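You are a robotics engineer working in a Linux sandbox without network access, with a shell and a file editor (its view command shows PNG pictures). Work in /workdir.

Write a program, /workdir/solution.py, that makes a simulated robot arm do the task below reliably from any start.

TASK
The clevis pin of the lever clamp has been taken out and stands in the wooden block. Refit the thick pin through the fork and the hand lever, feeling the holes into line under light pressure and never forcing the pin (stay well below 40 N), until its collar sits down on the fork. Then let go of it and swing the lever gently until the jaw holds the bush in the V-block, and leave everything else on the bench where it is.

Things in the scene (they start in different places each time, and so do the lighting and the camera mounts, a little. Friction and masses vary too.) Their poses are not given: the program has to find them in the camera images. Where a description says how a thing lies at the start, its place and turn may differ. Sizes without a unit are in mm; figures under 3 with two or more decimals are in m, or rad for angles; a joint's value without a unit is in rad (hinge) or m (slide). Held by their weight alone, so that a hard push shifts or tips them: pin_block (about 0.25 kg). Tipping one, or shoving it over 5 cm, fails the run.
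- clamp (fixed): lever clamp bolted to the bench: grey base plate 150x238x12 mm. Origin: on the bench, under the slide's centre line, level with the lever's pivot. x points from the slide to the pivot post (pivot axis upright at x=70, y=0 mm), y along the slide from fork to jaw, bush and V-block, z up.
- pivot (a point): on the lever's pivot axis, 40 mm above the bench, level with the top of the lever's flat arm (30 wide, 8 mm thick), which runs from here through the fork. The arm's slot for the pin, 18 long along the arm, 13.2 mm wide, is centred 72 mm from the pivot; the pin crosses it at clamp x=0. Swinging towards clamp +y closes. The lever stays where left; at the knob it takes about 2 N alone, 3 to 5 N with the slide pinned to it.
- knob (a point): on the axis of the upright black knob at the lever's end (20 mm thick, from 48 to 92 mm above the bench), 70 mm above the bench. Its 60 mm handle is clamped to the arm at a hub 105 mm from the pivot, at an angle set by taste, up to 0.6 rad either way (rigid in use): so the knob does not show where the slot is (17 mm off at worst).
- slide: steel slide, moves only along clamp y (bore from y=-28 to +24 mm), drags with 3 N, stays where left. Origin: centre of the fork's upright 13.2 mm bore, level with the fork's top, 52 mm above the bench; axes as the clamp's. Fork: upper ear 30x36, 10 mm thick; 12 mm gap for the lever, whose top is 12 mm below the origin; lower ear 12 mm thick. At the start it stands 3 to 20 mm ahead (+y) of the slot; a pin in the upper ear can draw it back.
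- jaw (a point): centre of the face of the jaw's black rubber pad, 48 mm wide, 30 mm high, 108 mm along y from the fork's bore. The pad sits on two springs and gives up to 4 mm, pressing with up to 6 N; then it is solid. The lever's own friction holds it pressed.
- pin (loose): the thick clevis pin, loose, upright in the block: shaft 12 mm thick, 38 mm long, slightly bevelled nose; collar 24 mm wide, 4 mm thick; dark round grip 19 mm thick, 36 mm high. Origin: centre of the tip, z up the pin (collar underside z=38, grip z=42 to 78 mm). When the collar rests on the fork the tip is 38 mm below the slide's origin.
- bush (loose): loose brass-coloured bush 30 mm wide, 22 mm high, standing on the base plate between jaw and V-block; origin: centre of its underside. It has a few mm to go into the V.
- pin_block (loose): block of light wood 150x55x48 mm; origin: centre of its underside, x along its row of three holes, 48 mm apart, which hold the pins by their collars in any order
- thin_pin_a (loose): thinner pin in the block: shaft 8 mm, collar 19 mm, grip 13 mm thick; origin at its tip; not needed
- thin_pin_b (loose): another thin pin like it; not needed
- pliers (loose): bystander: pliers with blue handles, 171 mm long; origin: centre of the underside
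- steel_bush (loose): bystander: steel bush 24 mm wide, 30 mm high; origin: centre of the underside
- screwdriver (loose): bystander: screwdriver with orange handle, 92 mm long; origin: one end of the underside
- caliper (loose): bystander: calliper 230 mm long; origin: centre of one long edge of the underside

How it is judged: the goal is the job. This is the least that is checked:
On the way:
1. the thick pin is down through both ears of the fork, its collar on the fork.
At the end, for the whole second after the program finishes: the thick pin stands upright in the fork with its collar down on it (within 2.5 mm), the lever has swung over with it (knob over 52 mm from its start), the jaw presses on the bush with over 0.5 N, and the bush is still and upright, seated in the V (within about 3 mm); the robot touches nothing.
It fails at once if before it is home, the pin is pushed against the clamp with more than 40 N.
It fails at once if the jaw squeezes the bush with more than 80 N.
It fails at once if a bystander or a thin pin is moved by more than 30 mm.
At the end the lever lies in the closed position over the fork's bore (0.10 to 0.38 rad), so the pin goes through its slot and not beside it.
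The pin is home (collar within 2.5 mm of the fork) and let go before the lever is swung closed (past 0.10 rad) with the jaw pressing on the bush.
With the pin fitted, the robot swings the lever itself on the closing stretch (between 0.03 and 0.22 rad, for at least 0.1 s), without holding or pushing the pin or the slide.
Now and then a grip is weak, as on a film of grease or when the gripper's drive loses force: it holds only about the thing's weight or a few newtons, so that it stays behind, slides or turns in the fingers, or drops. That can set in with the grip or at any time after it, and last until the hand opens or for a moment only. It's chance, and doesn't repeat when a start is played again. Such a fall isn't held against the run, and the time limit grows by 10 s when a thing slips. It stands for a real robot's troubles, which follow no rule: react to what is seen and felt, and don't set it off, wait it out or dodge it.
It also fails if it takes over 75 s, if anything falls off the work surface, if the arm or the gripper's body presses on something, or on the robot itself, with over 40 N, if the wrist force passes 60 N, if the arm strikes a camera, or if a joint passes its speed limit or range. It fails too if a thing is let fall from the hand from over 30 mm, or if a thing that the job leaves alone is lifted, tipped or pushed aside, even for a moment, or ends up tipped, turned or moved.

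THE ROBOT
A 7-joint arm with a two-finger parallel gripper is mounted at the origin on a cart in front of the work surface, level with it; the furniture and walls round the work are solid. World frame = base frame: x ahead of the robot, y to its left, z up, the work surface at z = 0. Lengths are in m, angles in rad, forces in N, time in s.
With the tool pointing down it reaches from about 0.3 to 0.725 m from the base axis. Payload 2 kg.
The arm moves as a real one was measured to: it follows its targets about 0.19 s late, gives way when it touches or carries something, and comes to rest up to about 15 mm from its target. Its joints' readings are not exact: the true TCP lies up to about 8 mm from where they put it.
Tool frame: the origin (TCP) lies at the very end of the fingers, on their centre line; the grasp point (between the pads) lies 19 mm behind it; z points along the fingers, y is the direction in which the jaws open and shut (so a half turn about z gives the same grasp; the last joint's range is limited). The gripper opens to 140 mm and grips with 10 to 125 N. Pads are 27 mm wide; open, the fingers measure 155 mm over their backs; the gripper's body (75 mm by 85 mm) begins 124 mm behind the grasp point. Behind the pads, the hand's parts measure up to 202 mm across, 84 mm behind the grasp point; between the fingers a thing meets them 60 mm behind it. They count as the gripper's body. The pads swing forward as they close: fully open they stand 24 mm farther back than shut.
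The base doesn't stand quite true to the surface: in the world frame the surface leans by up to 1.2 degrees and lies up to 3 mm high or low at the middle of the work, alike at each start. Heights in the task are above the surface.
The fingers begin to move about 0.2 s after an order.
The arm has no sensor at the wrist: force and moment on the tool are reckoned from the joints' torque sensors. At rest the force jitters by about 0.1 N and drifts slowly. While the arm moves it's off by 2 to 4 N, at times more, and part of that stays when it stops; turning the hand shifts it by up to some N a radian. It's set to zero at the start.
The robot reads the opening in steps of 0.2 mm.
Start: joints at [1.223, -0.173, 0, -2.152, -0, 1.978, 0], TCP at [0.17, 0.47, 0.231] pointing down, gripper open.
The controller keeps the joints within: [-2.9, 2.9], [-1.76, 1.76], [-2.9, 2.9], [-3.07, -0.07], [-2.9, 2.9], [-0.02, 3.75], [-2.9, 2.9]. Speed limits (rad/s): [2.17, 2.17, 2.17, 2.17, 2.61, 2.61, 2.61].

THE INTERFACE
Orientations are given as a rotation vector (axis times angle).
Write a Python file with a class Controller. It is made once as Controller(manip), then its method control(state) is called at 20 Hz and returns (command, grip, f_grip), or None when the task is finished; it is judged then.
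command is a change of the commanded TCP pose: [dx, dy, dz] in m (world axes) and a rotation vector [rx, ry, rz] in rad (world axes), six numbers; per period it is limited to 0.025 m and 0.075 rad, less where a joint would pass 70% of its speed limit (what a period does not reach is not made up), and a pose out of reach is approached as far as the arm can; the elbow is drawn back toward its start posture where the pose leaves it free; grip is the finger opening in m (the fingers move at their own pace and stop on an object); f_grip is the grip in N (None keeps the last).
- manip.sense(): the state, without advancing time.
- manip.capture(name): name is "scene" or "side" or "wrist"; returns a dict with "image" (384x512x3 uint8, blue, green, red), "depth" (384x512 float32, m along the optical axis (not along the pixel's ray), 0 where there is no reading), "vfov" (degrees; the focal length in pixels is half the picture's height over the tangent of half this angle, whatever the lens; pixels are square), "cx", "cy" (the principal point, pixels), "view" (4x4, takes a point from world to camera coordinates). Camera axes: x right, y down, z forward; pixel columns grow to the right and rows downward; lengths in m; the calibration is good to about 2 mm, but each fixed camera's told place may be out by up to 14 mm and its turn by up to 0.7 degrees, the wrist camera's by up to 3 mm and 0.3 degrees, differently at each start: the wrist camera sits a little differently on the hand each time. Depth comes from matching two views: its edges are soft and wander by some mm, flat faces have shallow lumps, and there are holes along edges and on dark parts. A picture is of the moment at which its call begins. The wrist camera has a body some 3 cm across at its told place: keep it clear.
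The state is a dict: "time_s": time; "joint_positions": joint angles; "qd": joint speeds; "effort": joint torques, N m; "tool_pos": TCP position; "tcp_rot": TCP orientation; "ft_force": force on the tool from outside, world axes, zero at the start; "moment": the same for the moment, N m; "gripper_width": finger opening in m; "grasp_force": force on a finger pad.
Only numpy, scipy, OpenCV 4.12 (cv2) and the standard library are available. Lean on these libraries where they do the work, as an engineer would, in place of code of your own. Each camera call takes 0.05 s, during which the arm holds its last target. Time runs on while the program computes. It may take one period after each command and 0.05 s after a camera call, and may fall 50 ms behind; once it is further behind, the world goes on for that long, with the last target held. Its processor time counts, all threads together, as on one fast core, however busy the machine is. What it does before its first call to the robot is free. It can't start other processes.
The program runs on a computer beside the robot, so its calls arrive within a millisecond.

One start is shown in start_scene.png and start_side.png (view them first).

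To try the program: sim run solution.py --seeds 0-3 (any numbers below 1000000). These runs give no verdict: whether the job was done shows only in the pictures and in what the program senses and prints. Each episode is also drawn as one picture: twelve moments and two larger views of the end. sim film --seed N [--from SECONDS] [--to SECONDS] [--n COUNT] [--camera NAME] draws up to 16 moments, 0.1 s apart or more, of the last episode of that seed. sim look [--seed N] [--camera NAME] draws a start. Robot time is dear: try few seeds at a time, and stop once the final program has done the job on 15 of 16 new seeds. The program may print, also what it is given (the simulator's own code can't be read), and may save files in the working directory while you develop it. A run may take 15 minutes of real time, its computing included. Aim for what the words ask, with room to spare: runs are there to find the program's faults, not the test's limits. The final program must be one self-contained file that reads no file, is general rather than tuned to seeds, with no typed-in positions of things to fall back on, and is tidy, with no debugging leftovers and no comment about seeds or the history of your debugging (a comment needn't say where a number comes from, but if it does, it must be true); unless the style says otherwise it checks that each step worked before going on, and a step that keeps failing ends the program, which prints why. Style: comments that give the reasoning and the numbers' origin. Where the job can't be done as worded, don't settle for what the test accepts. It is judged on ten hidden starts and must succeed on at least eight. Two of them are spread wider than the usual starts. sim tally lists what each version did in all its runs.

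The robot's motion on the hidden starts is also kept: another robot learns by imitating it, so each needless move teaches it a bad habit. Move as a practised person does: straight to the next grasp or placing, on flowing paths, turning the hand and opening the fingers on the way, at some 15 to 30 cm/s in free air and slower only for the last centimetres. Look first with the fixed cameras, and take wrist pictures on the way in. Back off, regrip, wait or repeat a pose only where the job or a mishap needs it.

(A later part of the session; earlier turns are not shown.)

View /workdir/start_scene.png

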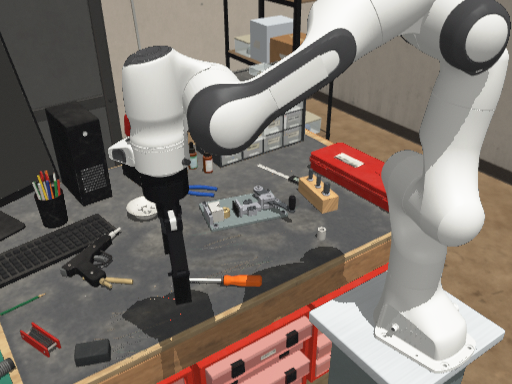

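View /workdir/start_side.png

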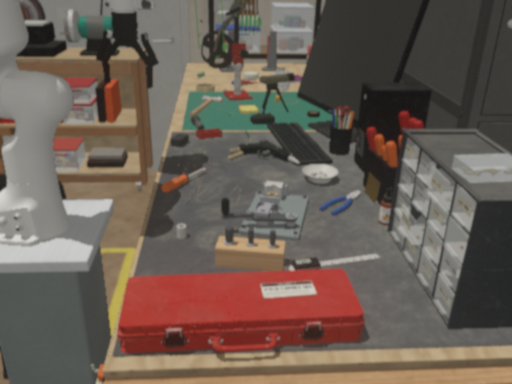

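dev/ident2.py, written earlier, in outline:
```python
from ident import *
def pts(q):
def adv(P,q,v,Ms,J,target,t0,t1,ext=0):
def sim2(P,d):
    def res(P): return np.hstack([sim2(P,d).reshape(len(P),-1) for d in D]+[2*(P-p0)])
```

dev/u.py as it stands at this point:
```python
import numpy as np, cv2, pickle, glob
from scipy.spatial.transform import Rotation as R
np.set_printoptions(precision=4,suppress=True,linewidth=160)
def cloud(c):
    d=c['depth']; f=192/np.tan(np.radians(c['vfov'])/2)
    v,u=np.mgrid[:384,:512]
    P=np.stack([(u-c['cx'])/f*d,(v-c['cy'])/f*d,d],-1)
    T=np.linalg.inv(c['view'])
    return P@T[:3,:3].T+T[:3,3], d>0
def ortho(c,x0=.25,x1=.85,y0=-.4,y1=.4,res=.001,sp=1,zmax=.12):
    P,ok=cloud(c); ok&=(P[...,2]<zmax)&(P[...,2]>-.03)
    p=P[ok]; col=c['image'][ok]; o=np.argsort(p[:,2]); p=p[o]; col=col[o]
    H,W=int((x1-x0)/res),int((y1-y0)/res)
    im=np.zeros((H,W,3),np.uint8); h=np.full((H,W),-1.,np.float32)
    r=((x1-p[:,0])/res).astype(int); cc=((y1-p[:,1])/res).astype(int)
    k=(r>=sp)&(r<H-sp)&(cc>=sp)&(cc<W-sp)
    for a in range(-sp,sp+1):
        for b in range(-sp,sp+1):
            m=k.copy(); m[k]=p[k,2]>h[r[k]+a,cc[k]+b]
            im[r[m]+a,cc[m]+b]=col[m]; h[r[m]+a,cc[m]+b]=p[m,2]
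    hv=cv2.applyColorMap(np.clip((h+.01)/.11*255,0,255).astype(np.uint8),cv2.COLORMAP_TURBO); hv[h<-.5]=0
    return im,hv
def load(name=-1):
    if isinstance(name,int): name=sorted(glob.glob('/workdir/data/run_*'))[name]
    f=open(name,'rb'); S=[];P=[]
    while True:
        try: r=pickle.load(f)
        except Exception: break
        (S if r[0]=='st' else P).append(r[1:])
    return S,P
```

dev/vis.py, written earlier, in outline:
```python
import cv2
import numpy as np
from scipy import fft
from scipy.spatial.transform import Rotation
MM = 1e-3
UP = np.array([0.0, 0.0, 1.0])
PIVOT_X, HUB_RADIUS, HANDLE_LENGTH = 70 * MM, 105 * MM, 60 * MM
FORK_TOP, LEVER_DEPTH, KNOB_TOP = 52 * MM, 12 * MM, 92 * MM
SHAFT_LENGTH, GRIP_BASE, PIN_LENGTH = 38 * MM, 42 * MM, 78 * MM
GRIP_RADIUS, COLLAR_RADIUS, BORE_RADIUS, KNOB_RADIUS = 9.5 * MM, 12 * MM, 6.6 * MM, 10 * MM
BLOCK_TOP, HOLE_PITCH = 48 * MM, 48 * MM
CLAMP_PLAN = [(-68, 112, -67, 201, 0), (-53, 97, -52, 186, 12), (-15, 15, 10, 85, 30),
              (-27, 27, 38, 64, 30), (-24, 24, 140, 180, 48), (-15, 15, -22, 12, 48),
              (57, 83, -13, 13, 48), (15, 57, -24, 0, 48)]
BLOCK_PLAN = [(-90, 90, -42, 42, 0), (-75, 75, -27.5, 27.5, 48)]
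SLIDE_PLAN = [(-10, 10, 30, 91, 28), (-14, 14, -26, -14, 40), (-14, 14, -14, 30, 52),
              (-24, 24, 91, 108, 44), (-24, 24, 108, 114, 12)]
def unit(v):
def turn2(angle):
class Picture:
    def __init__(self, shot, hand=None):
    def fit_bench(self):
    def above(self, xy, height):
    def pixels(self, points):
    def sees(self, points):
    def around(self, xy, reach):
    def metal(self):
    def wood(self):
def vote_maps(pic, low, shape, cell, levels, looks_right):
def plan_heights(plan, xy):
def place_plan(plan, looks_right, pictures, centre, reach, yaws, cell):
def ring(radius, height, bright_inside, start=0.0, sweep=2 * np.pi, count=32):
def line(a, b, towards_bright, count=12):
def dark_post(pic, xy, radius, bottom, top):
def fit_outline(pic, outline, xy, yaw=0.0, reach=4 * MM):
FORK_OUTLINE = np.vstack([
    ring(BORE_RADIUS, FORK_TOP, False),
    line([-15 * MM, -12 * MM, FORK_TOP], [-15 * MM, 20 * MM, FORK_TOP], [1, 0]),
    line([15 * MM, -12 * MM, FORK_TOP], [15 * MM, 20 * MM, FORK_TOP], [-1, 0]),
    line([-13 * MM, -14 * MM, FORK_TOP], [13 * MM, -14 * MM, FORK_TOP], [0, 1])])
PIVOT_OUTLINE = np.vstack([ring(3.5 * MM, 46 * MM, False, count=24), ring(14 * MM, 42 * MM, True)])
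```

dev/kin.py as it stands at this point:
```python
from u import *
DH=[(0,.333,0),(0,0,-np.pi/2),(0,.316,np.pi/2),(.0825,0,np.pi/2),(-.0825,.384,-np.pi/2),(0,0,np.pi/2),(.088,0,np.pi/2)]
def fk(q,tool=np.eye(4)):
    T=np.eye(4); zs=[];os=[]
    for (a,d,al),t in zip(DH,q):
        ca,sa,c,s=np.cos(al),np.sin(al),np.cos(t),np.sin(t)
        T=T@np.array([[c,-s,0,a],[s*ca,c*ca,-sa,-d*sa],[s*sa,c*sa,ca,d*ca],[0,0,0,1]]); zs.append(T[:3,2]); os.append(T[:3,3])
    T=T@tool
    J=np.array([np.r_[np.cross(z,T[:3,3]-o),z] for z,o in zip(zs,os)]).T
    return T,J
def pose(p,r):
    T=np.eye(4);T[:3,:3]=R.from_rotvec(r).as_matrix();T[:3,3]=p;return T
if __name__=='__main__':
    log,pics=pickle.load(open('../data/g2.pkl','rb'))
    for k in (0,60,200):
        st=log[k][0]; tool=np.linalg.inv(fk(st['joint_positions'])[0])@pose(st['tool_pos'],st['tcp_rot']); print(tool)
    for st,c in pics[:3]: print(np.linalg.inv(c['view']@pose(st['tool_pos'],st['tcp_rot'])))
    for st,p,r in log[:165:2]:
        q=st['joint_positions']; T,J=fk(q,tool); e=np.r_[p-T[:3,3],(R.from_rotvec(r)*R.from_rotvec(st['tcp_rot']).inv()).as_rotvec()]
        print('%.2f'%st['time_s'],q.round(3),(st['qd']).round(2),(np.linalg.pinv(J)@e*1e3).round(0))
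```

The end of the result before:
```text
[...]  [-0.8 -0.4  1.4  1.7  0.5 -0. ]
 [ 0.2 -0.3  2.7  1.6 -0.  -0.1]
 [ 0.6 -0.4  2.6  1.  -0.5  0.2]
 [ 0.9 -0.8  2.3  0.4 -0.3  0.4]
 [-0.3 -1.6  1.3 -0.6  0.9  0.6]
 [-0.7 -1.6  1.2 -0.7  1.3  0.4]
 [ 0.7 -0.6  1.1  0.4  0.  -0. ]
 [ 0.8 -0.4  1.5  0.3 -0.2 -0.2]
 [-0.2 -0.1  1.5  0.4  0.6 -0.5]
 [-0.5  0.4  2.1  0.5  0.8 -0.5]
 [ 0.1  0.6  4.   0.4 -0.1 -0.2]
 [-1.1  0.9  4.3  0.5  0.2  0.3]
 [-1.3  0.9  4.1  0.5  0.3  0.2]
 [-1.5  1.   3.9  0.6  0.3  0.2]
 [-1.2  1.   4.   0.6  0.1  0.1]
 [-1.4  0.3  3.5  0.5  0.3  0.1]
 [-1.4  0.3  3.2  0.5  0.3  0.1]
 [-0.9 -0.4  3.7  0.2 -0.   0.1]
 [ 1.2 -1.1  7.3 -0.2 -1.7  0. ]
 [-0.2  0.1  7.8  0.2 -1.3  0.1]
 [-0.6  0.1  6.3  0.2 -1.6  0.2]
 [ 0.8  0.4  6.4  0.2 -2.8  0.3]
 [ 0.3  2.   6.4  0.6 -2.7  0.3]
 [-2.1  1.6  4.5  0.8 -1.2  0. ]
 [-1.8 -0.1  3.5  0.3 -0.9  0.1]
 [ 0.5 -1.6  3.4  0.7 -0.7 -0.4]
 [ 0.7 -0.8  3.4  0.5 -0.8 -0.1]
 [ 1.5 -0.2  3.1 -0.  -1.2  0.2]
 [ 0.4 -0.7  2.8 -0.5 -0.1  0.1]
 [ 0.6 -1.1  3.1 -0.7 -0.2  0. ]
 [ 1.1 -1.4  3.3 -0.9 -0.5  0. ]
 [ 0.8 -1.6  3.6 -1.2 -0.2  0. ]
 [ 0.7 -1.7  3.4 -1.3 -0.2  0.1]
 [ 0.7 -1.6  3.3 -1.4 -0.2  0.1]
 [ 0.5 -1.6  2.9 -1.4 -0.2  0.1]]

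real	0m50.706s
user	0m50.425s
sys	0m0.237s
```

```bash
cd /workdir/dev; cat > arm.py <<'E'
import numpy as np
from scipy.spatial.transform import Rotation
MM=1e-3
def unit(v):
    return v / np.linalg.norm(v, axis=-1, keepdims=True)
#ARM
def pose_of(state):
    pose = np.eye(4)
    pose[:3, :3], pose[:3, 3] = Rotation.from_rotvec(state["tcp_rot"]).as_matrix(), state["tool_pos"]
    return pose


def gap(a, b):
    return np.r_[a[:3, 3] - b[:3, 3], Rotation.from_matrix(a[:3, :3] @ b[:3, :3].T).as_rotvec()]


def shifted(pose, by):
    out = np.eye(4)
    out[:3, :3], out[:3, 3] = Rotation.from_rotvec(by[3:]).as_matrix() @ pose[:3, :3], pose[:3, 3] + by[:3]
    return out


def capped(v, length, angle):
    return np.r_[v[:3] / max(1, np.linalg.norm(v[:3]) / length), v[3:] / max(1, np.linalg.norm(v[3:]) / angle)]


def hand_down(position, up, yaw):
    y = unit(np.cross(-up, [np.cos(yaw), np.sin(yaw), 0.0]))
    pose = np.eye(4)
    pose[:3] = np.c_[np.cross(y, -up), y, -up, position]
    return pose


def progress(t, duration):
    ramp = min(0.7, duration / 2)
    def run_up(s):
        s = max(s, 0.0)
        return s - ramp / 2 if s > ramp else (s - ramp / np.pi * np.sin(np.pi * s / ramp)) / 2
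    return 1.0 if t >= duration else (run_up(t) - run_up(t - duration + ramp)) / (duration - ramp)

LINKS = [(0, 0.333, 0), (0, 0, -1), (0, 0.316, 1), (0.0825, 0, 1), (-0.0825, 0.384, -1), (0, 0, 1), (0.088, 0, 1)]
JOINT_SPRING = np.array([56, 26, 76, 25, 15, 41, 6.3])
JOINT_DAMPER = np.array([8.4, 6.5, 6.6, 6.4, 1.7, 4.1, 0.9])
JOINT_FRICTION = np.array([1.25, 0.87, 1.17, 0.76, 0.34, 1.06, 0.14])
FLANGE_SPRING, FLANGE_DAMPER = np.repeat([490, 4.0], 3), np.repeat([51, 0.6], 3)
MASSES, ROTOR_INERTIA = (6.2, 4.5, 3.1), 0.04
G=dict(kp=.5,kd=.05,ki=3,kir=2,lam=4,v0=.01,c=.8,delay=.085,ff=1.,ka=1.,cap=4e-3)

def arm_model(joints, tcp):
    frame, axes, origins = np.eye(4), [], []
    for (a, d, twist), q in zip(LINKS, joints):
        ca, c, s = 1 - abs(twist), np.cos(q), np.sin(q)
        frame = frame @ [[c, -s, 0, a], [s * ca, c * ca, -twist, -d * twist], [s * twist, c * twist, ca, d * ca], [0, 0, 0, 1]]
        axes.append(frame[:3, 2])
        origins.append(frame[:3, 3])
    axes, origins = np.array(axes), np.array(origins)

    def jacobian(point, count=7):
        return np.c_[np.cross(axes, point - origins), axes].T * (np.arange(7) < count)

    flange = jacobian(origins[6] + 0.107 * axes[6])
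    lumps = jacobian(origins[3], 3), jacobian(origins[4], 4), flange
    inertia = ROTOR_INERTIA * np.eye(7) + sum(m * j[:3].T @ j[:3] for m, j in zip(MASSES, lumps))
    damper = np.diag(JOINT_DAMPER) + flange.T * FLANGE_DAMPER @ flange
    spring = np.diag(JOINT_SPRING) + flange.T * FLANGE_SPRING @ flange
    return jacobian(tcp), inertia, damper, spring


class Arm:
    def __init__(self, state):
        self.goal = self.sent = self.expected = pose_of(state)
        self.time = state["time_s"]
        self.strokes = []
        self.bias, self.glide = np.zeros(6), np.zeros(6)
        self.trim = np.ones(6)
        self.force = np.zeros(3)
        self.update(state)

    def update(self, state):
        self.dt, self.time = min(state["time_s"] - self.time, 0.15), state["time_s"]
        self.pose, self.joints, self.joint_speed = pose_of(state), state["joint_positions"], state["qd"]
        self.force += 0.5 * (state["ft_force"] - self.force)

    @property
    def position(self):
        return self.pose[:3, 3]

    def left(self, ahead=0.0):
        return sum((way * (1 - progress(self.time + ahead - t, span)) for t, span, way in self.strokes), np.zeros(6))

    def time_left(self):
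        return max([t + span - self.time for t, span, _ in self.strokes], default=0.0)

    def go(self, goal, speed=0.28, least=0.4):
        way = gap(goal, shifted(self.goal, -self.left())) - self.left()
        cruise = max(np.linalg.norm(way[:3]) / speed, np.linalg.norm(way[3:]) / 0.9)
        span = max(least, cruise + min(cruise, 0.7), 2.6 * np.sqrt(np.linalg.norm(way[:3])))
        self.strokes.append((self.time, span, way))
        self.goal = goal

    def command(self):
        self.strokes = [s for s in self.strokes if self.time < s[0] + s[1] + 0.2]
        self.goal = shifted(self.goal, self.glide * self.dt)
        before, now, after = (self.left(t) for t in (-0.05, 0, 0.05))
        speed = (before - after) / 0.1 + self.glide
        acceleration = (2 * now - before - after) / 0.05 ** 2
        self.expected = shifted(self.goal, -self.left(-G['delay']) - G['delay'] * self.glide)
        jacobian, inertia, damper, spring = arm_model(self.joints, self.position)
        inverse = np.linalg.pinv(jacobian)
        actual = jacobian @ self.joint_speed
        error = capped(gap(self.expected, self.pose), G['cap']*2, 0.03) * self.trim
        slip = capped((self.left(-G['delay']-.025) - self.left(-G['delay']+.025)) / .05 + self.glide - actual, 0.05, 0.2) * self.trim
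        heading = inverse @ (speed + G['lam'] * error - actual) + self.joint_speed
        torque = G['ka']*inertia @ inverse @ acceleration + G['ff']*damper @ inverse @ speed + G['c'] * JOINT_FRICTION * np.tanh(heading / G['v0'])
        self.bias = capped(self.bias + np.repeat([G['ki'],G['kir']],3) * capped(error, G['cap'], 0.015) * self.dt, 20 * MM, 0.06)
        lead = jacobian @ np.linalg.solve(spring, torque) + self.bias + G['kp'] * error + G['kd'] * slip
        step = capped(gap(shifted(self.goal, lead - now), self.sent), 0.022, 0.065)
        self.sent = shifted(self.sent, step)
        return step
E
cat > tune.py <<'E'
from ident2 import *
import arm as A, sys
from multiprocessing import Pool
P2=np.load('arm2.npy')
class Plant:
    def __init__(s,seed,q):
        r=np.random.default_rng(seed); s.r=r; s.P=(P2+r.normal(0,1,31)*np.r_[[.1]*14,[.2]*7,[.08]*10]*(seed>0))[None]
        s.q=q[None].copy(); s.v=s.q*0; s.qt=q.copy(); s.T=fk(q,TOOL)[0]; s.t=0; s.h=[(-1,q),(0,q)]; s.load=0
    def state(s):
        T=fk(s.q[0],TOOL)[0]; return dict(time_s=s.t,tool_pos=T[:3,3],tcp_rot=R.from_matrix(T[:3,:3]).as_rotvec(),joint_positions=s.q[0],qd=s.v[0]+s.r.normal(0,.002,7),ft_force=np.zeros(3))
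    def step(s,c):
        if c is not None: s.T=A.shifted(s.T,c); s.qt=ik(s.qt,s.T,.03)
        s.h=s.h[-5:]+[(s.t+.05,s.qt)]; tt=[x[0] for x in s.h]; qq=np.array([x[1] for x in s.h])
        J=fk(s.q[0],FL)[1]
        s.q,s.v=adv(s.P,s.q,s.v,pts(s.q[0]),J,lambda x:np.stack([np.interp(x,tt,qq[:,j]) for j in range(7)],1),s.t,s.t+.05,-J[2]*s.load); s.t+=.05
def trial(seed,show=False):
    r=np.random.default_rng(seed); UP=np.array([0,0,1.]); yaw=r.uniform(-.3,.3)
    blk=np.array([r.uniform(.47,.66),r.uniform(-.2,-.08),0]); bore=np.array([r.uniform(.48,.6),r.uniform(.03,.13),0])
    q=np.array([.5,0,-.4,-2.15,0,2.15,0]); q=ik(ik(q,A.hand_down(blk+[-.12,.15,.17],UP,yaw)),A.hand_down(blk+[-.12,.15,.17],UP,yaw))
    p=Plant(seed,q); a=A.Arm(p.state()); cost=[]; steps=[]
    def run(T,w=0.,pic=False):
        if pic: p.step(None); a.update(p.state())
        for i in range(int(T*20)):
            c=a.command(); steps.append(c); p.step(c); a.update(p.state()); e=A.gap(A.shifted(a.goal,-a.left(-A.G['delay'])-A.G['delay']*a.glide),a.pose)*1e3
            cost.append((w+.01)*(e[:3]**2@[1,1,.3]+(e[3:5]**2).sum()*.01))
            if show and i%2==0: print('%.2f'%p.t,(a.position*1e3).round(1),e.round(1),(A.gap(a.sent,a.pose)*1e3).round(0),w)
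    g=lambda x,**k:a.go(A.hand_down(x,UP,yaw),**k)
    g(blk+[0,0,.145]); run(a.time_left()-.6); run(.15,pic=True); blk=blk+[r.choice([-.048,0,.048]),r.normal(0,.008),0]
    g(blk+[0,0,.11],least=.8); run(.55); run(.05,pic=True); blk+=r.normal(0,.001,3); g(blk+[0,0,.06],speed=.12); run(a.time_left()-.1,.1); run(.5,1); run(.2)
    p.load=1.; g(blk+[0,0,.155]); run(.35,.3); run(.1); g(bore+[0,0,.15]); run(a.time_left()-.35); run(.05,pic=True); bore+=r.normal(0,.0015,3)
    g(bore+[0,0,.118],least=.8); run(.35); a.glide[2]=-.015; run(.05,pic=True); run(.5,.1); run(.4,.5); run(.6,2)
    s=np.diff(np.array(steps),2,axis=0)[:,:3]*1e3
    return np.mean(cost), np.mean(s**2)
def f(a):
    A.G.update(a[0]); return trial(a[1])
if __name__=='__main__':
    if len(sys.argv)>1: A.G.update(eval(sys.argv[2])); print(trial(int(sys.argv[1]),True)); sys.exit()
    pool=Pool(4); G=dict(A.G)
    def ev(G):
        r=np.array(pool.map(f,[(G,s) for s in range(12)])).mean(0); return r[0]+.03*r[1],r
    best,r=ev(G); print(best,r)
    for it,m in enumerate((1.6,1.4,1.2)):
        for k in G:
            mm=m**.25 if k in('ff','ka','delay','c') else m
            for x in (mm,1/mm):
                H=dict(G);H[k]*=x; c,r=ev(H)
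                if c<best: best,G=c,H; print(round(best,3),r,k,round(G[k],4),flush=True); break
    print(G)
E
time OMP_NUM_THREADS=1 OPENBLAS_NUM_THREADS=1 python3 tune.py
```

```text
0.7012452269092454 [0.4881 7.1044]
0.636 [0.4261 6.9915] kp 0.8
0.592 [0.3731 7.3058] kd 0.08
0.59 [0.3605 7.6365] ki 4.8
0.587 [0.3585 7.6089] kir 3.2
0.586 [0.3693 7.2375] lam 2.5
0.574 [0.3868 6.2412] v0 0.016
0.477 [0.2946 6.068 ] delay 0.0956
0.405 [0.2168 6.2616] ff 1.1247
0.385 [0.1992 6.2031] ka 1.1247
0.385 [0.1988 6.2073] cap 0.0064
0.382 [0.1926 6.3143] kp 1.12
0.381 [0.1909 6.3508] ki 3.4286
0.377 [0.1878 6.3089] kir 2.2857
0.372 [0.1841 6.2749] lam 3.5
0.37 [0.1996 5.6887] v0 0.0224
0.361 [0.193  5.5974] delay 0.104
0.354 [0.1858 5.6236] ka 1.0339
0.354 [0.1858 5.6243] cap 0.0046
0.351 [0.1839 5.5604] kp 0.9333
0.347 [0.1913 5.2012] kd 0.0667
0.346 [0.1901 5.1797] kir 1.9048
0.342 [0.187  5.1566] lam 4.2
0.341 [0.1965 4.8292] v0 0.0269
0.34 [0.1972 4.7484] delay 0.1088
0.339 [0.1962 4.7598] ka 0.9879
0.339 [0.1962 4.7596] cap 0.0055
{'kp': 0.9333333333333332, 'kd': 0.06666666666666668, 'ki': 3.4285714285714293, 'kir': 1.904761904761905, 'lam': 4.2, 'v0': 0.026879999999999998, 'c': 0.8, 'delay': 0.1088369196800851, 'ff': 1.1246826503806981, 'ka': 0.9878765474230741, 'cap': 0.005485714285714286}

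real	3m30.059s
user	12m33.439s
sys	0m0.654s
```

```bash
cd /workdir/dev; OMP_NUM_THREADS=1 python3 tune.py 3 "dict(kp=.9,kd=.07,ki=3.4,kir=2,lam=4,v0=.025,c=.8,delay=.11,ff=1.1,ka=1,cap=.005)"
```

```text
0.05 [395.   46.2 170. ] [ 0.  0.  0. -0.  0. -0.] [ 0. -0. -0. -0. -0.  0.] 0.0
0.15 [395.   46.1 170. ] [ 0.  0. -0.  0.  0.  0.] [ 6. -5. -2. -2.  4.  4.] 0.0
0.25 [395.3  45.2 169.9] [ 0.5 -0.  -0.1  0.4 -0.2  1.5] [ 17. -14.  -5.  -6.   1.   7.] 0.0
0.35 [398.3  40.3 169.6] [ 0.6  1.  -0.4  2.4 -0.4  4. ] [ 25. -18.  -8.   5.   7.  10.] 0.0
0.45 [406.1  31.3 168.8] [-0.7  1.9 -1.   3.   2.   4.3] [ 30. -25. -11.   2.  16.  13.] 0.0
0.55 [416.8  17.2 166.7] [-1.   3.  -1.   5.8  1.7  3.2] [ 36. -29. -12.   9.  19.  11.] 0.0
0.65 [430.1   0.5 163.5] [-0.4  2.3 -0.8  4.5 -0.6  4.5] [ 42. -34. -13.   6.  13.  17.] 0.0
0.75 [446.5 -18.8 160.2] [-0.4  1.1 -0.8  0.9 -0.7  5.8] [ 44. -37. -13.  -3.  10.  24.] 0.0
0.85 [463.4 -40.5 156.7] [-0.1  1.3 -0.9  2.3 -0.8  3.7] [ 41. -32. -12.   3.   6.  20.] 0.0
0.95 [478.1 -58.6 152.9] [ 1.7 -1.2 -0.6  2.8 -2.7  1.7] [ 40. -31.  -9.  10.  -7.  15.] 0.0
1.00 [486.1 -67.3 151.4] [ 1.  -1.8 -0.6  0.5 -1.   2.5] [ 34. -28.  -8.   7.  -6.  17.] 0.0
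1.10 [499.7 -84.7 148.3] [-0.3  0.2 -0.1 -1.1  0.5  2. ] [ 14. -13.  -9.  11.  -7.  17.] 0.0
1.20 [505.5 -97.5 143.8] [ 1.   1.7  1.5  1.5 -3.9 -2.7] [ -6.   0. -11.  30. -24.   6.] 0.0
1.30 [ 503.8 -103.7  137.5] [ 1.9  0.   2.7  1.1 -6.4 -3.9] [-21.  -3.  -8.  16. -37.  14.] 0.0
1.40 [ 495.8 -108.1  130. ] [ 2.  -1.1  2.7 -4.  -5.8  1.5] [-22.  -4.  -9.   0. -37.  24.] 0.0
1.50 [ 484.4 -112.6  122.2] [ 1.8 -0.9  1.8 -8.4 -3.9  5.5] [-13.  -4.  -7. -19. -34.  33.] 0.0
1.60 [ 474.5 -116.4  115.7] [ 1.2 -0.6  0.8 -5.1 -1.5  2.8] [ -3.  -2.  -3. -16. -28.  25.] 0.0
1.65 [ 471.2 -117.   113.5] [ 0.7 -1.4  0.1 -4.4 -0.4  1.4] [  1.  -3.  -2. -16. -24.  20.] 0.1
1.75 [ 468.4 -117.   111.1] [-0.6 -2.7 -0.6 -4.7  1.6  1.6] [  4.  -6. -12. -14.  -3.  16.] 0.1
1.85 [ 467.6 -118.4  108.7] [-0.6 -1.7 -0.4 -2.5  0.9  1.8] [  2.  -2. -22.  -2.   0.  15.] 0.1
1.95 [ 466.7 -120.7  102.3] [ 0.2  0.6  0.2  2.3 -1.8 -1.4] [  5.   3. -27.   9.  -8.   8.] 0.1
2.05 [ 466.6 -121.    91.5] [ 0.3  0.7  1.   3.  -2.4 -2.2] [  6.   3. -23.  13. -17.   6.] 0.1
2.15 [ 466.7 -120.    79.3] [ 0.2 -0.6  1.3  0.6 -2.4 -1.9] [  7.   0. -14.   9. -26.   6.] 0.1
2.25 [ 467.  -120.6   69.8] [-0.2 -0.2  0.8  1.8 -1.7 -3.2] [  7.   2.  -4.  13. -31.   1.] 0.1
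2.30 [ 467.3 -121.1   66.9] [-0.5  0.3  0.3  2.3 -0.9 -2.9] [  7.   3.  -1.  14. -28.  -0.] 1
2.40 [ 467.6 -121.7   64.5] [-0.9  0.8 -0.7  1.7  0.3 -1.2] [  2.   4.   1.  10. -14.  -0.] 1
2.50 [ 467.7 -121.6   64.4] [-0.9  0.7 -1.1  1.7  0.6 -1.2] [  1.   3.  -1.   9. -10.  -0.] 1
2.60 [ 467.5 -121.1   64.3] [-0.8  0.2 -0.9  1.6  0.2 -2.2] [  1.   2.  -1.   9. -10.  -3.] 1
2.70 [ 467.2 -121.    64. ] [-0.5  0.1 -0.7  1.4 -0.3 -2.2] [  1.   2.  -1.   9. -11.  -3.] 1
2.80 [ 467.  -121.3   63.9] [-0.2  0.4 -0.6  1.4 -0.5 -1.4] [  2.   3.  -1.   9. -12.  -1.] 0.0
2.90 [ 466.9 -121.4   63.8] [-0.1  0.5 -0.5  1.3 -0.6 -1.1] [  2.   3.  -1.   9. -12.  -1.] 0.0
3.00 [ 466.8 -121.1   63.7] [ 0.   0.2 -0.3  1.2 -0.9 -1.5] [  1.   3.   1.   9. -12.  -3.] 0.3
3.10 [ 466.6 -120.9   63.5] [ 0.2 -0.  -0.1  1.1 -1.3 -1.8] [  0.   1.  19.   5. -13.  -5.] 0.3
3.20 [ 468.  -120.9   66.5] [-1.2  0.  -0.1  0.5  4.  -1.3] [ -1.   2.  39.   4. -12.  -7.] 0.3
3.30 [ 468.9 -119.4   78.1] [-2.2 -1.5 -0.8 -5.5  7.2 -0.9] [ -5.  -2.  51. -11.  -0.  -6.] 0.3
3.35 [ 469.  -118.2   87.8] [-2.3 -2.6 -1.6 -9.3  7.2 -1.3] [ -6.  -5.  50. -22.   5.  -7.] 0.0
3.45 [ 469.3 -118.1  111.8] [-2.6 -2.8 -3.6 -9.2  9.4 -4.3] [-10.  -7.  35. -26.  28. -13.] 0.0
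3.55 [ 467.8 -119.3  134.7] [-1.  -1.5 -3.5 -5.6  9.5 -2.9] [ -6.  -1.  14. -22.  47.  -9.] 0.0
3.65 [ 466.2 -118.   149.2] [ 1.3 -1.5 -0.9 -5.8  5.3 -0.4] [  4.   9.  -1. -19.  46.  -7.] 0.0
3.75 [ 468.7 -112.7  154.7] [ 1.4 -1.8  1.7 -3.6  1.9 -3.5] [ 15.  23.  -5.  -6.  35. -19.] 0.0
3.85 [ 475.3 -102.7  155.1] [ 0.2 -1.3  2.3  3.  -0.3 -7.4] [ 22.  33.  -2.   7.  19. -32.] 0.0
3.95 [485.  -86.8 154.5] [-1.  -0.9  2.1  5.3 -0.5 -6.3] [ 24.  41.  -2.  12.  19. -33.] 0.0
4.05 [496.5 -65.2 154. ] [-1.4 -1.1  1.5  2.7  0.9 -4.2] [ 25.  43.  -3.   7.  24. -32.] 0.0
4.15 [508.9 -41.3 153.4] [-1.2 -0.8  0.8  2.7  2.5 -4.7] [ 23.  41.  -3.  10.  28. -36.] 0.0
4.25 [521.  -17.  152.6] [-0.7 -0.6  0.4  2.7  2.9 -3.6] [ 20.  35.  -2.  12.  29. -35.] 0.0
4.40 [535.9  13.  150.8] [ 0.4  0.3  0.6  2.3  0.3 -0.6] [ 12.  21.   0.  11.  20. -26.] 0.0
4.45 [539.7  19.3 150.1] [ 0.7  1.8  0.9  2.8 -0.3  0.3] [  9.  19.   1.  12.  18. -23.] 0.0
4.55 [545.8  29.  149.2] [0.3 3.2 1.2 3.2 0.6 0.9] [  6.  14.  -3.  13.   8. -18.] 0.0
4.65 [548.6  35.7 147.7] [ 0.4  2.1  1.3  3.1 -0.3 -0.2] [  2.   5. -10.  15.  -2. -18.] 0.0
4.75 [547.5  37.6 143.7] [ 2.4  1.6  1.5  3.5 -6.8 -0.7] [  6.   4. -14.  18. -18.  -8.] 0.0
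4.85 [547.9  37.6 137.4] [ 2.1  1.7  2.   3.7 -6.9 -0.4] [  6.   5. -17.  20. -21.  -6.] 0.0
4.90 [548.3  37.6 133.9] [ 1.7  1.6  0.9  3.8 -6.3 -0.2] [  5.   5. -17.  21. -21.  -6.] 0.1
5.00 [549.3  37.8 125.2] [ 0.8  1.3  0.2  3.2 -2.7  0.4] [  4.   5. -12.  20. -18.  -4.] 0.1
5.10 [548.7  37.9 116.4] [ 1.5  1.   1.7  2.9 -4.2  1.1] [  7.   5.  -3.  19. -24.  -2.] 0.1
5.20 [548.8  37.9 111.5] [ 1.4  1.   2.3  3.  -5.   1.3] [  7.   5.   1.  19. -25.  -1.] 0.1
5.30 [550.   38.1 110.6] [ 0.2  0.8  1.2  2.7 -2.5  1.3] [  4.   5.  -1.  18. -18.  -1.] 0.1
5.40 [550.1  38.2 110.4] [ 0.1  0.7 -0.1  2.4 -2.   1.3] [  4.   5.  -4.  18. -18.  -0.] 0.5
5.50 [549.9  38.3 109.3] [ 0.3  0.6 -0.5  2.1 -1.6  1.3] [  5.   5.  -6.  18. -17.   0.] 0.5
5.60 [549.9  38.5 107.1] [ 0.3  0.4  0.1  2.  -1.   1.2] [  5.   5.  -4.  17. -16.  -0.] 0.5
5.70 [549.7  38.5 104.8] [ 0.5  0.4  1.   2.  -2.3  1.2] [  6.   4.  -2.  18. -19.  -1.] 0.5
5.80 [550.   38.5 103.1] [ 0.2  0.4  1.1  1.9 -2.3  1.4] [  5.   5.  -2.  18. -20.   1.] 2
5.90 [550.4  38.6 102.1] [-0.2  0.3  0.6  1.6 -1.2  1.4] [  4.   4.  -3.  17. -18.   1.] 2
6.00 [550.2  38.7 101. ] [ 0.   0.2  0.2  1.4 -1.   1.3] [  5.   4.  -4.  16. -18.   1.] 2
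6.10 [550.   38.7  99.4] [ 0.2  0.2  0.3  1.2 -0.8  1.3] [  6.   4.  -4.  16. -17.   1.] 2
6.20 [550.1  38.7  97.6] [ 0.1  0.2  0.6  1.1 -0.8  1.3] [  5.   4.  -4.  15. -17.   2.] 2
6.30 [550.3  38.7  95.8] [-0.1  0.2  0.9  1.  -1.1  1.4] [  5.   4.  -3.  15. -18.   2.] 2
(np.float64(0.2751478034367685), np.float64(4.8887292240266715))
```

```bash
cd /workdir/dev; cat > t4.py <<'E'
from u import *
from vis import *
from kin import pose
S,P=load(0); P=[p for p in P if p[0]=='wrist']; ims=[]
for i in (3,4,5,6,8):
    n,st,c=P[i]; p=Picture(c,pose(st['tool_pos'],st['tcp_rot']))
    q=p.in_hand[p.has_depth]; q=q[(abs(q[:,1]+.002)<.004)]
    im=np.full((900,400,3),255,np.uint8)
    for x in range(-30,31,10): cv2.line(im,(200+x*6,0),(200+x*6,900),(220,220,220))
    for z in range(-50,100,10): cv2.line(im,(0,300+z*6),(400,300+z*6),(220,220,220) if z else (0,0,0))
    for x,y,z in q: cv2.circle(im,(int(200+x*6e3),int(300+z*6e3)),1,(0,0,200),-1)
    hv=cv2.applyColorMap(np.clip((p.in_hand[160:280,200:300,2]+.045)/.1*255,0,255).astype(np.uint8),cv2.COLORMAP_TURBO); hv[~p.has_depth[160:280,200:300]]=0
    ims.append(np.vstack([im,cv2.resize(hv,None,fx=4,fy=4,interpolation=0)]))
    print(np.linalg.inv(p.hand)@p.pose[:,3], c['image'][195:250:2,249,1])
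cv2.imwrite('../pics/a.png',np.hstack(ims))
E
python3 t4.py
```

View /workdir/pics/a.png

```text
[-0.0831 -0.007  -0.2235  1.    ] [254 251 251 251 253 171 149 157 139  67  71  75  75  74  74  75  78  81  79  79  78  79  79  78  79  74 247 250]
[-0.0831 -0.007  -0.2235  1.    ] [250 251 251 253 165 156 156 172  67  72  71  72  72  70  74  79  80  80  81  78  78  84  82  78  73 252 252 250]
[-0.0831 -0.007  -0.2235  1.    ] [ 66  56 129 127 112 255 120 146  58  60  59  58  59  59  64  65  65  66  69  65  67  68  69  64  65 130 146 140]
[-0.0831 -0.007  -0.2235  1.    ] [134 135 127 126 114 255 129 147  57  60  59  60  62  61  65  66  67  65  67  66  67  69  70  66  63 176 203 174]
[-0.0831 -0.007  -0.2235  1.    ] [134 138 131 132 117 255 132 152  57  61  61  61  62  62  67  67  68  68  72  68  69  70  70  68  65 109 115 120]
```

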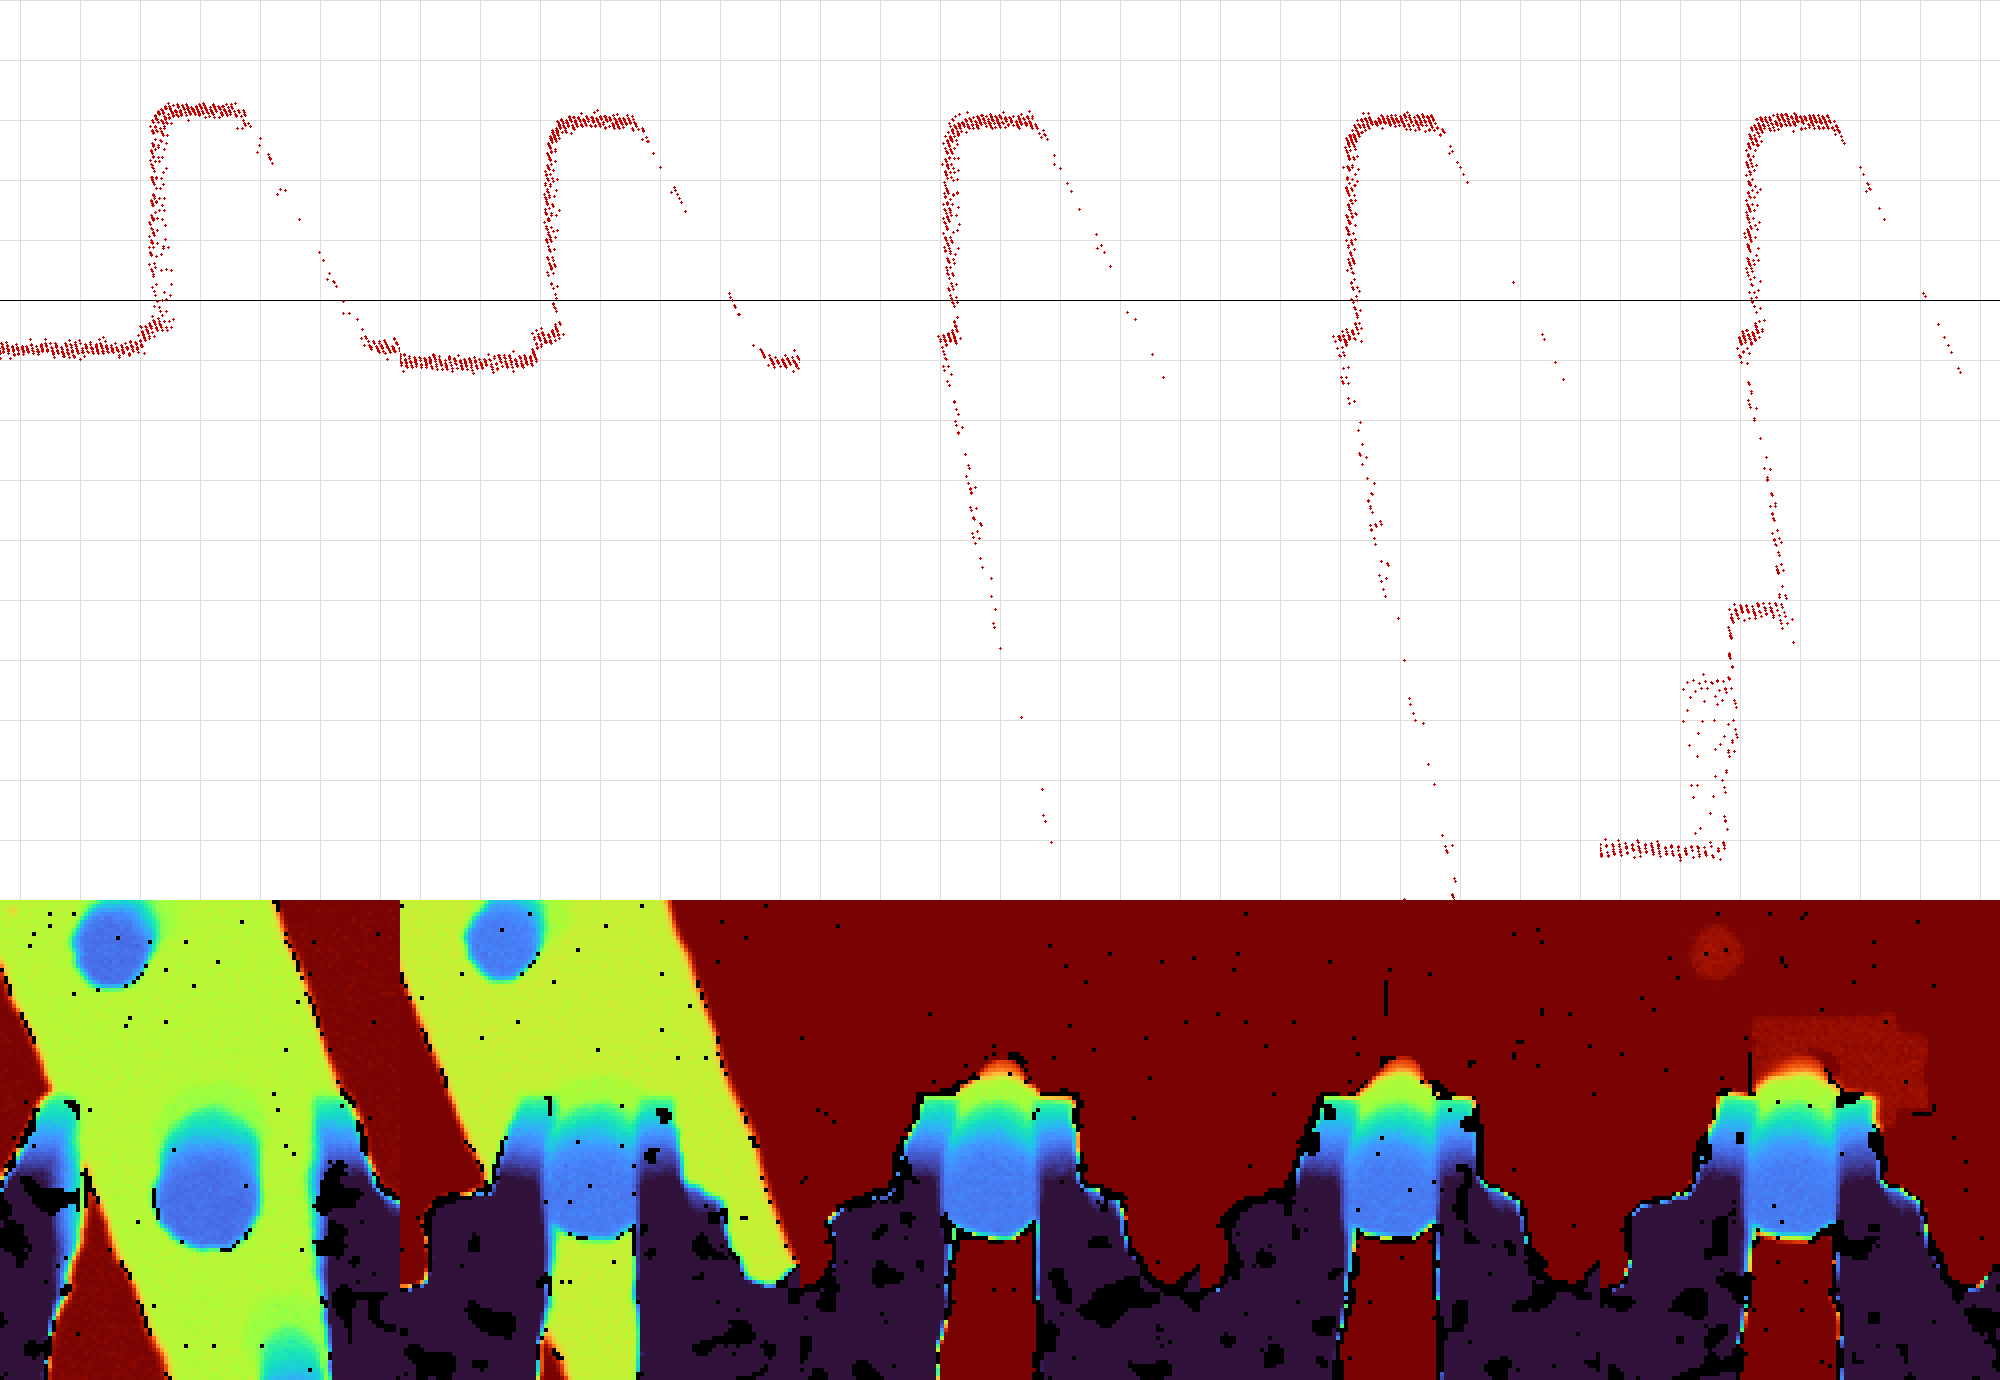

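```bash
cd /workdir/dev; cat > t5.py <<'E'
from u import *
from vis import *
from kin import pose
S,P=load(0); P=[p for p in P if p[0]=='wrist']; ims=[]
for i in range(9):
    n,st,c=P[i]; p=Picture(c,pose(st['tool_pos'],st['tcp_rot'])); 
    p.hidden|=cv2.dilate(cv2.inRange(p.in_hand,(-.015,-.015,0),(.015,.015,.04)),np.ones((3,3)))>0
    b=fit_outline(p,FORK_OUTLINE,np.array([.533,.05]),.04,.006)
    xy,h=p.around(b[0]+[0,.015],.005)
    print(i,p.above(b[0],.052),b[1],p.plane,np.median(h) if len(h) else 0,(np.linalg.inv(p.hand)@p.pose)[:3,3],st['qd'].round(2))
    im=cv2.resize(c['image'],None,fx=8,fy=8,interpolation=cv2.INTER_CUBIC)
    o=FORK_OUTLINE
    for u in p.pixels(p.above(b[0]+o[:,:2]@turn2(.04).T,o[:,2])): cv2.circle(im,tuple(int(x) for x in u*8+4),1,(0,0,255),-1)
    u=(p.pixels(p.above(b[0],.05))*8).astype(int); im=cv2.copyMakeBorder(im,250,250,250,250,0); ims.append(im[u[1]:u[1]+500,u[0]:u[0]+500])
cv2.imwrite('../pics/a.png',np.vstack([np.hstack(ims[i:i+3]) for i in (0,3,6)]))
E
python3 t5.py
```

View /workdir/pics/a.png

```text
0 [0.5328 0.0506 0.0605] 0.8547130227088928 [-0.0025 -0.0199  0.0108] 0.051049948 [-0.0831 -0.007  -0.2235] [-0.36  0.51 -0.13  0.42  0.28  0.04 -0.17]
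1 [0.5324 0.0498 0.0585] 0.8253494501113892 [-0.007  -0.0212  0.0112] 0.0509049 [-0.0831 -0.007  -0.2235] [-0.46  0.64 -0.02  0.65  0.32 -0.   -0.1 ]
2 [0.5323 0.0498 0.0571] 0.7414351105690002 [-0.0088 -0.0219  0.0109] 0.050818704 [-0.0831 -0.007  -0.2235] [-0.17  0.15  0.17  0.07  0.    0.   -0.13]
3 [0.5326 0.0513 0.0567] 0.7423672676086426 [-0.0078 -0.0204  0.0099] 0.050793685 [-0.0831 -0.007  -0.2235] [-0.07 -0.01  0.06 -0.   -0.03 -0.    0.01]
4 [0.5327 0.0513 0.0567] 0.7360786199569702 [-0.0078 -0.0203  0.0099] 0.0506778 [-0.0831 -0.007  -0.2235] [-0.04 -0.03  0.05  0.   -0.04 -0.    0.03]
5 [0.5331 0.0492 0.0579] 0.8220399618148804 [-0.0065 -0.0223  0.0105] 0.050995328 [-0.0831 -0.007  -0.2235] [ 0.2  -0.43  0.2  -0.63 -0.07  0.2   0.42]
6 [0.5332 0.0501 0.06  ] 0.6378693580627441 [-0.0037 -0.0205  0.0109] 0.05096537 [-0.0831 -0.007  -0.2235] [ 0.14 -0.43  0.12 -0.52 -0.02  0.16  0.27]
7 [0.5331 0.0506 0.0602] 0.4930487275123596 [-0.0039 -0.0196  0.0112] 0.051203854 [-0.0831 -0.007  -0.2235] [ 0.    0.11 -0.01 -0.07 -0.    0.19  0.  ]
8 [0.5332 0.051  0.06  ] 0.0 [-0.0037 -0.0189  0.0109] 0.050865553 [-0.0831 -0.007  -0.2235] [-0.    0.   -0.    0.02 -0.   -0.    0.  ]
```

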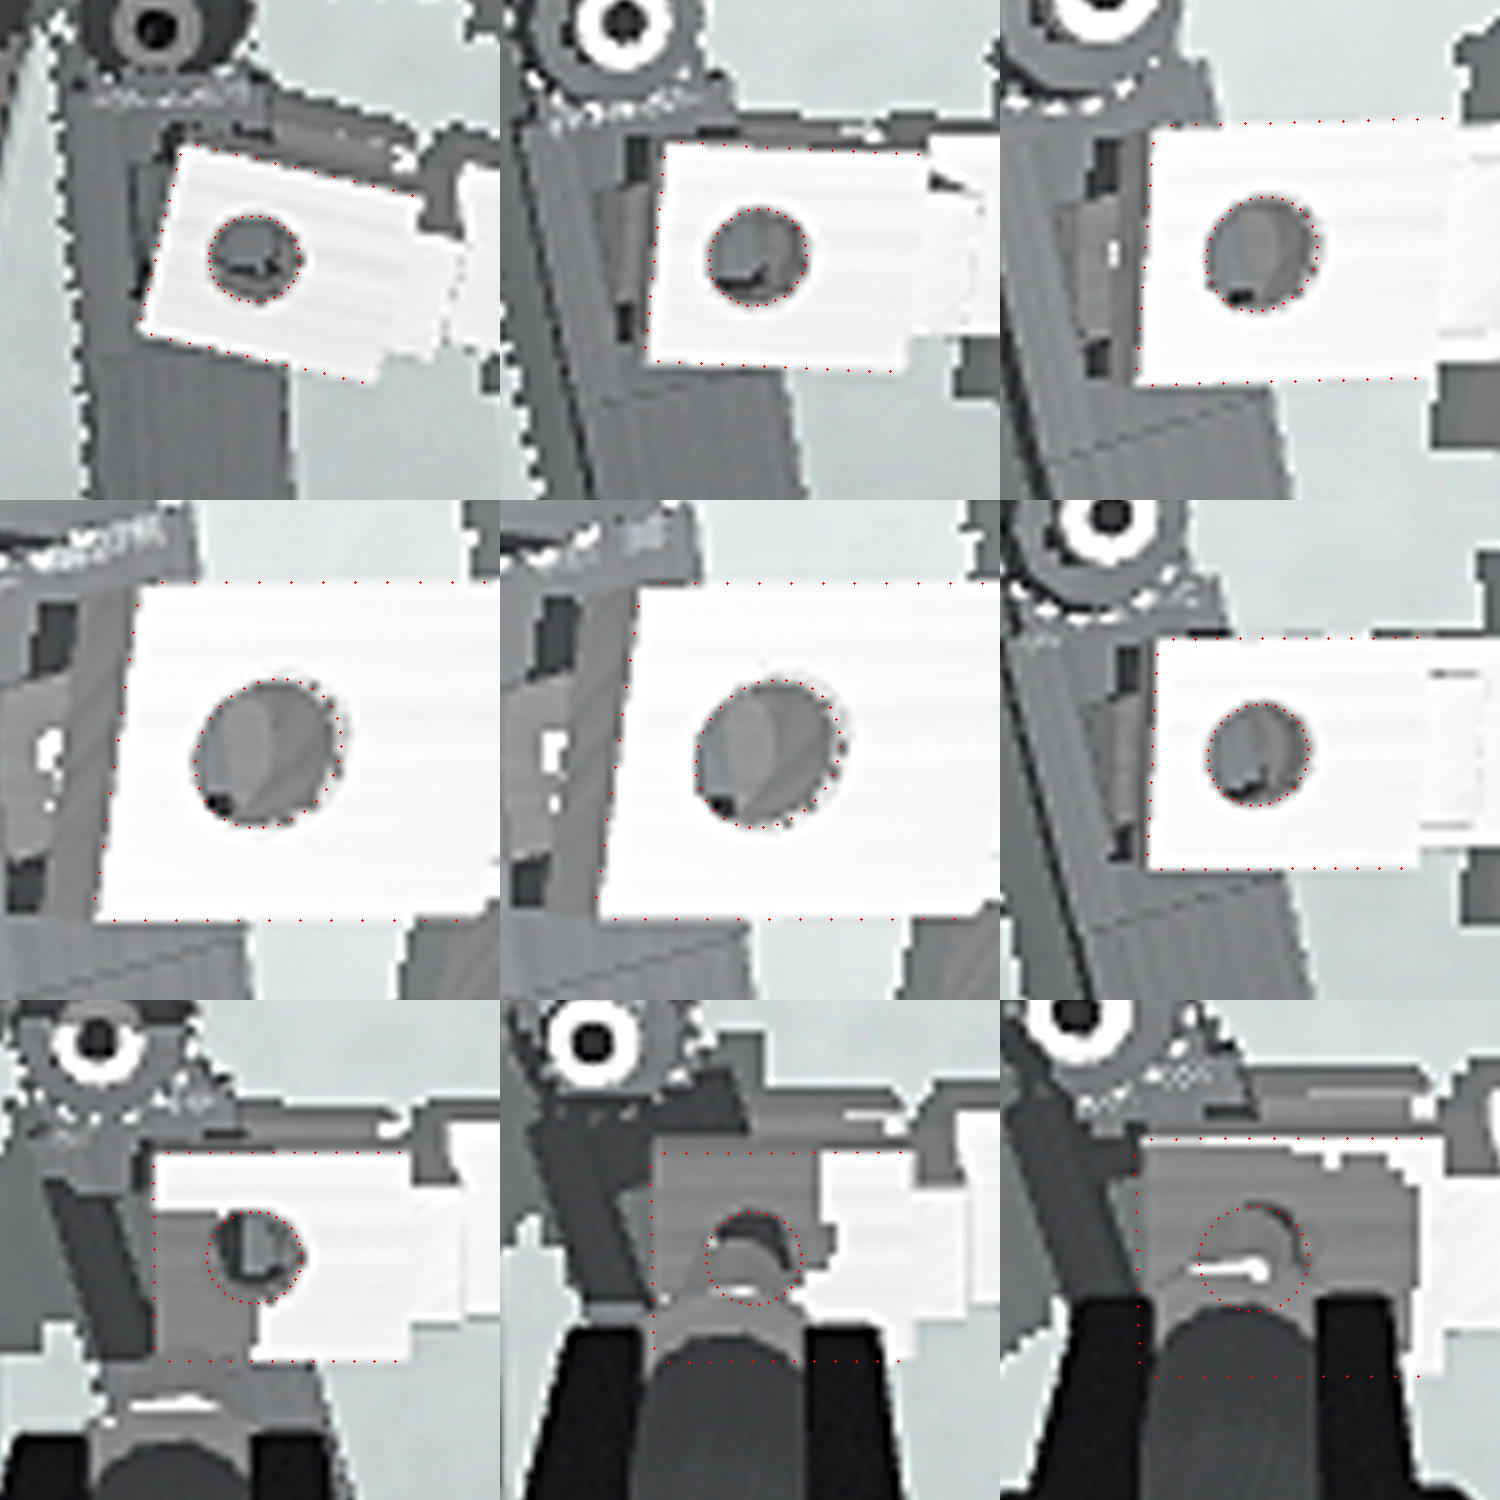

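```bash
cd /workdir/dev; cat > t6.py <<'E'
from u import *
import vis
from vis import *
def run(g):
    try:
        while True: next(g)
    except StopIteration as e: return e.value
def mk(sat,dark):
    def f(self):
        bench = self.valid[::7, ::7] & (abs(self.height[::7, ::7]) < 4 * MM)
        return (cv2.cvtColor(self.image, cv2.COLOR_BGR2HSV)[..., 1] < sat) & (self.shade > np.median(self.shade[::7, ::7][bench]) - dark)
    return f
PS=[[Picture(pickle.load(open(f,'rb'))[c]) for c in ('scene','side')] for f in sorted(glob.glob('../data/start*'))]
Y=np.arange(-np.pi,np.pi,.13)
for sat,dark in((80,.3),(80,.5),(80,.7),(60,.5),(110,.5),(80,3)):
    out=[]
    for ps in PS:
        g=run(place_plan(CLAMP_PLAN,mk(sat,dark),ps,np.array([.53,.1]),.15,np.arange(-.5,.5,.13),.008))
        fl=run(place_plan(CLAMP_PLAN,mk(sat,dark),ps,np.array([.55,.2]),.1,np.arange(1,5.3,.13),.008))
        b=max(run(place_plan(CLAMP_PLAN,mk(sat,dark),ps,np.array([.51,y]),np.array([.21,.1]),Y,.008))[0] for y in(-.35,-.15,.4))
        out.append((g[0],fl[0],b))
    o=np.array(out); print(sat,dark,'\n',o.T.round(2),(o[:,0]-o[:,1:].max(1)).min())
E
python3 t6.py
```

```text
80 0.3 
 [[ 0.48  0.5   0.5   0.52  0.27  0.56  0.55  0.44  0.41  0.32  0.49  0.54  0.32  0.44  0.48  0.36]
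 [ 0.15  0.2   0.12  0.15 -0.09  0.14  0.12  0.08  0.07  0.01  0.1   0.1   0.01  0.15 -0.01  0.07]
 [-0.4  -0.16 -0.18 -0.23 -0.39 -0.16 -0.23 -0.34 -0.35 -0.37 -0.33 -0.16 -0.58 -0.37 -0.43 -0.4 ]] 0.29202712
80 0.5 
 [[ 0.5   0.52  0.52  0.55  0.38  0.57  0.58  0.51  0.45  0.38  0.49  0.55  0.38  0.47  0.49  0.41]
 [ 0.17  0.22  0.13  0.17 -0.01  0.16  0.14  0.16  0.09  0.05  0.11  0.11  0.06  0.16  0.    0.1 ]
 [-0.39 -0.13 -0.15 -0.23 -0.27 -0.13 -0.21 -0.33 -0.35 -0.36 -0.32 -0.13 -0.56 -0.37 -0.41 -0.35]] 0.30255195
80 0.7 
 [[ 0.5   0.53  0.53  0.56  0.4   0.57  0.58  0.52  0.46  0.39  0.49  0.55  0.39  0.48  0.5   0.42]
 [ 0.18  0.23  0.14  0.18  0.01  0.17  0.15  0.18  0.1   0.06  0.11  0.11  0.06  0.16  0.02  0.1 ]
 [-0.16 -0.11 -0.13 -0.23 -0.24 -0.13 -0.21  0.04 -0.13 -0.28  0.25  0.16 -0.54 -0.36 -0.06 -0.34]] 0.24729614
60 0.5 
 [[ 0.49  0.52  0.52  0.54  0.38  0.57  0.58  0.49  0.45  0.37  0.47  0.54  0.37  0.47  0.49  0.39]
 [ 0.16  0.21  0.12  0.16 -0.01  0.15  0.13  0.15  0.08  0.04  0.1   0.1   0.05  0.15 -0.01  0.08]
 [-0.42 -0.15 -0.17 -0.24 -0.31 -0.16 -0.25 -0.34 -0.38 -0.37 -0.37 -0.14 -0.57 -0.39 -0.42 -0.37]] 0.3049981
110 0.5 
 [[ 0.51  0.53  0.53  0.57  0.38  0.59  0.58  0.51  0.46  0.39  0.5   0.55  0.38  0.48  0.51  0.41]
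 [ 0.18  0.24  0.14  0.2   0.    0.17  0.15  0.16  0.1   0.07  0.11  0.12  0.06  0.17  0.05  0.12]
 [-0.24 -0.11 -0.12 -0.23 -0.16 -0.11 -0.19 -0.33 -0.3  -0.35 -0.32 -0.12 -0.53 -0.32 -0.38 -0.21]] 0.28775656
80 3 
 [[0.5  0.53 0.53 0.57 0.41 0.58 0.58 0.52 0.46 0.4  0.49 0.55 0.39 0.48 0.5  0.42]
 [0.18 0.26 0.15 0.2  0.03 0.17 0.16 0.21 0.12 0.09 0.11 0.12 0.07 0.18 0.02 0.12]
 [0.4  0.32 0.39 0.28 0.35 0.46 0.27 0.45 0.34 0.4  0.34 0.39 0.28 0.34 0.36 0.39]] -0.0032691658
```

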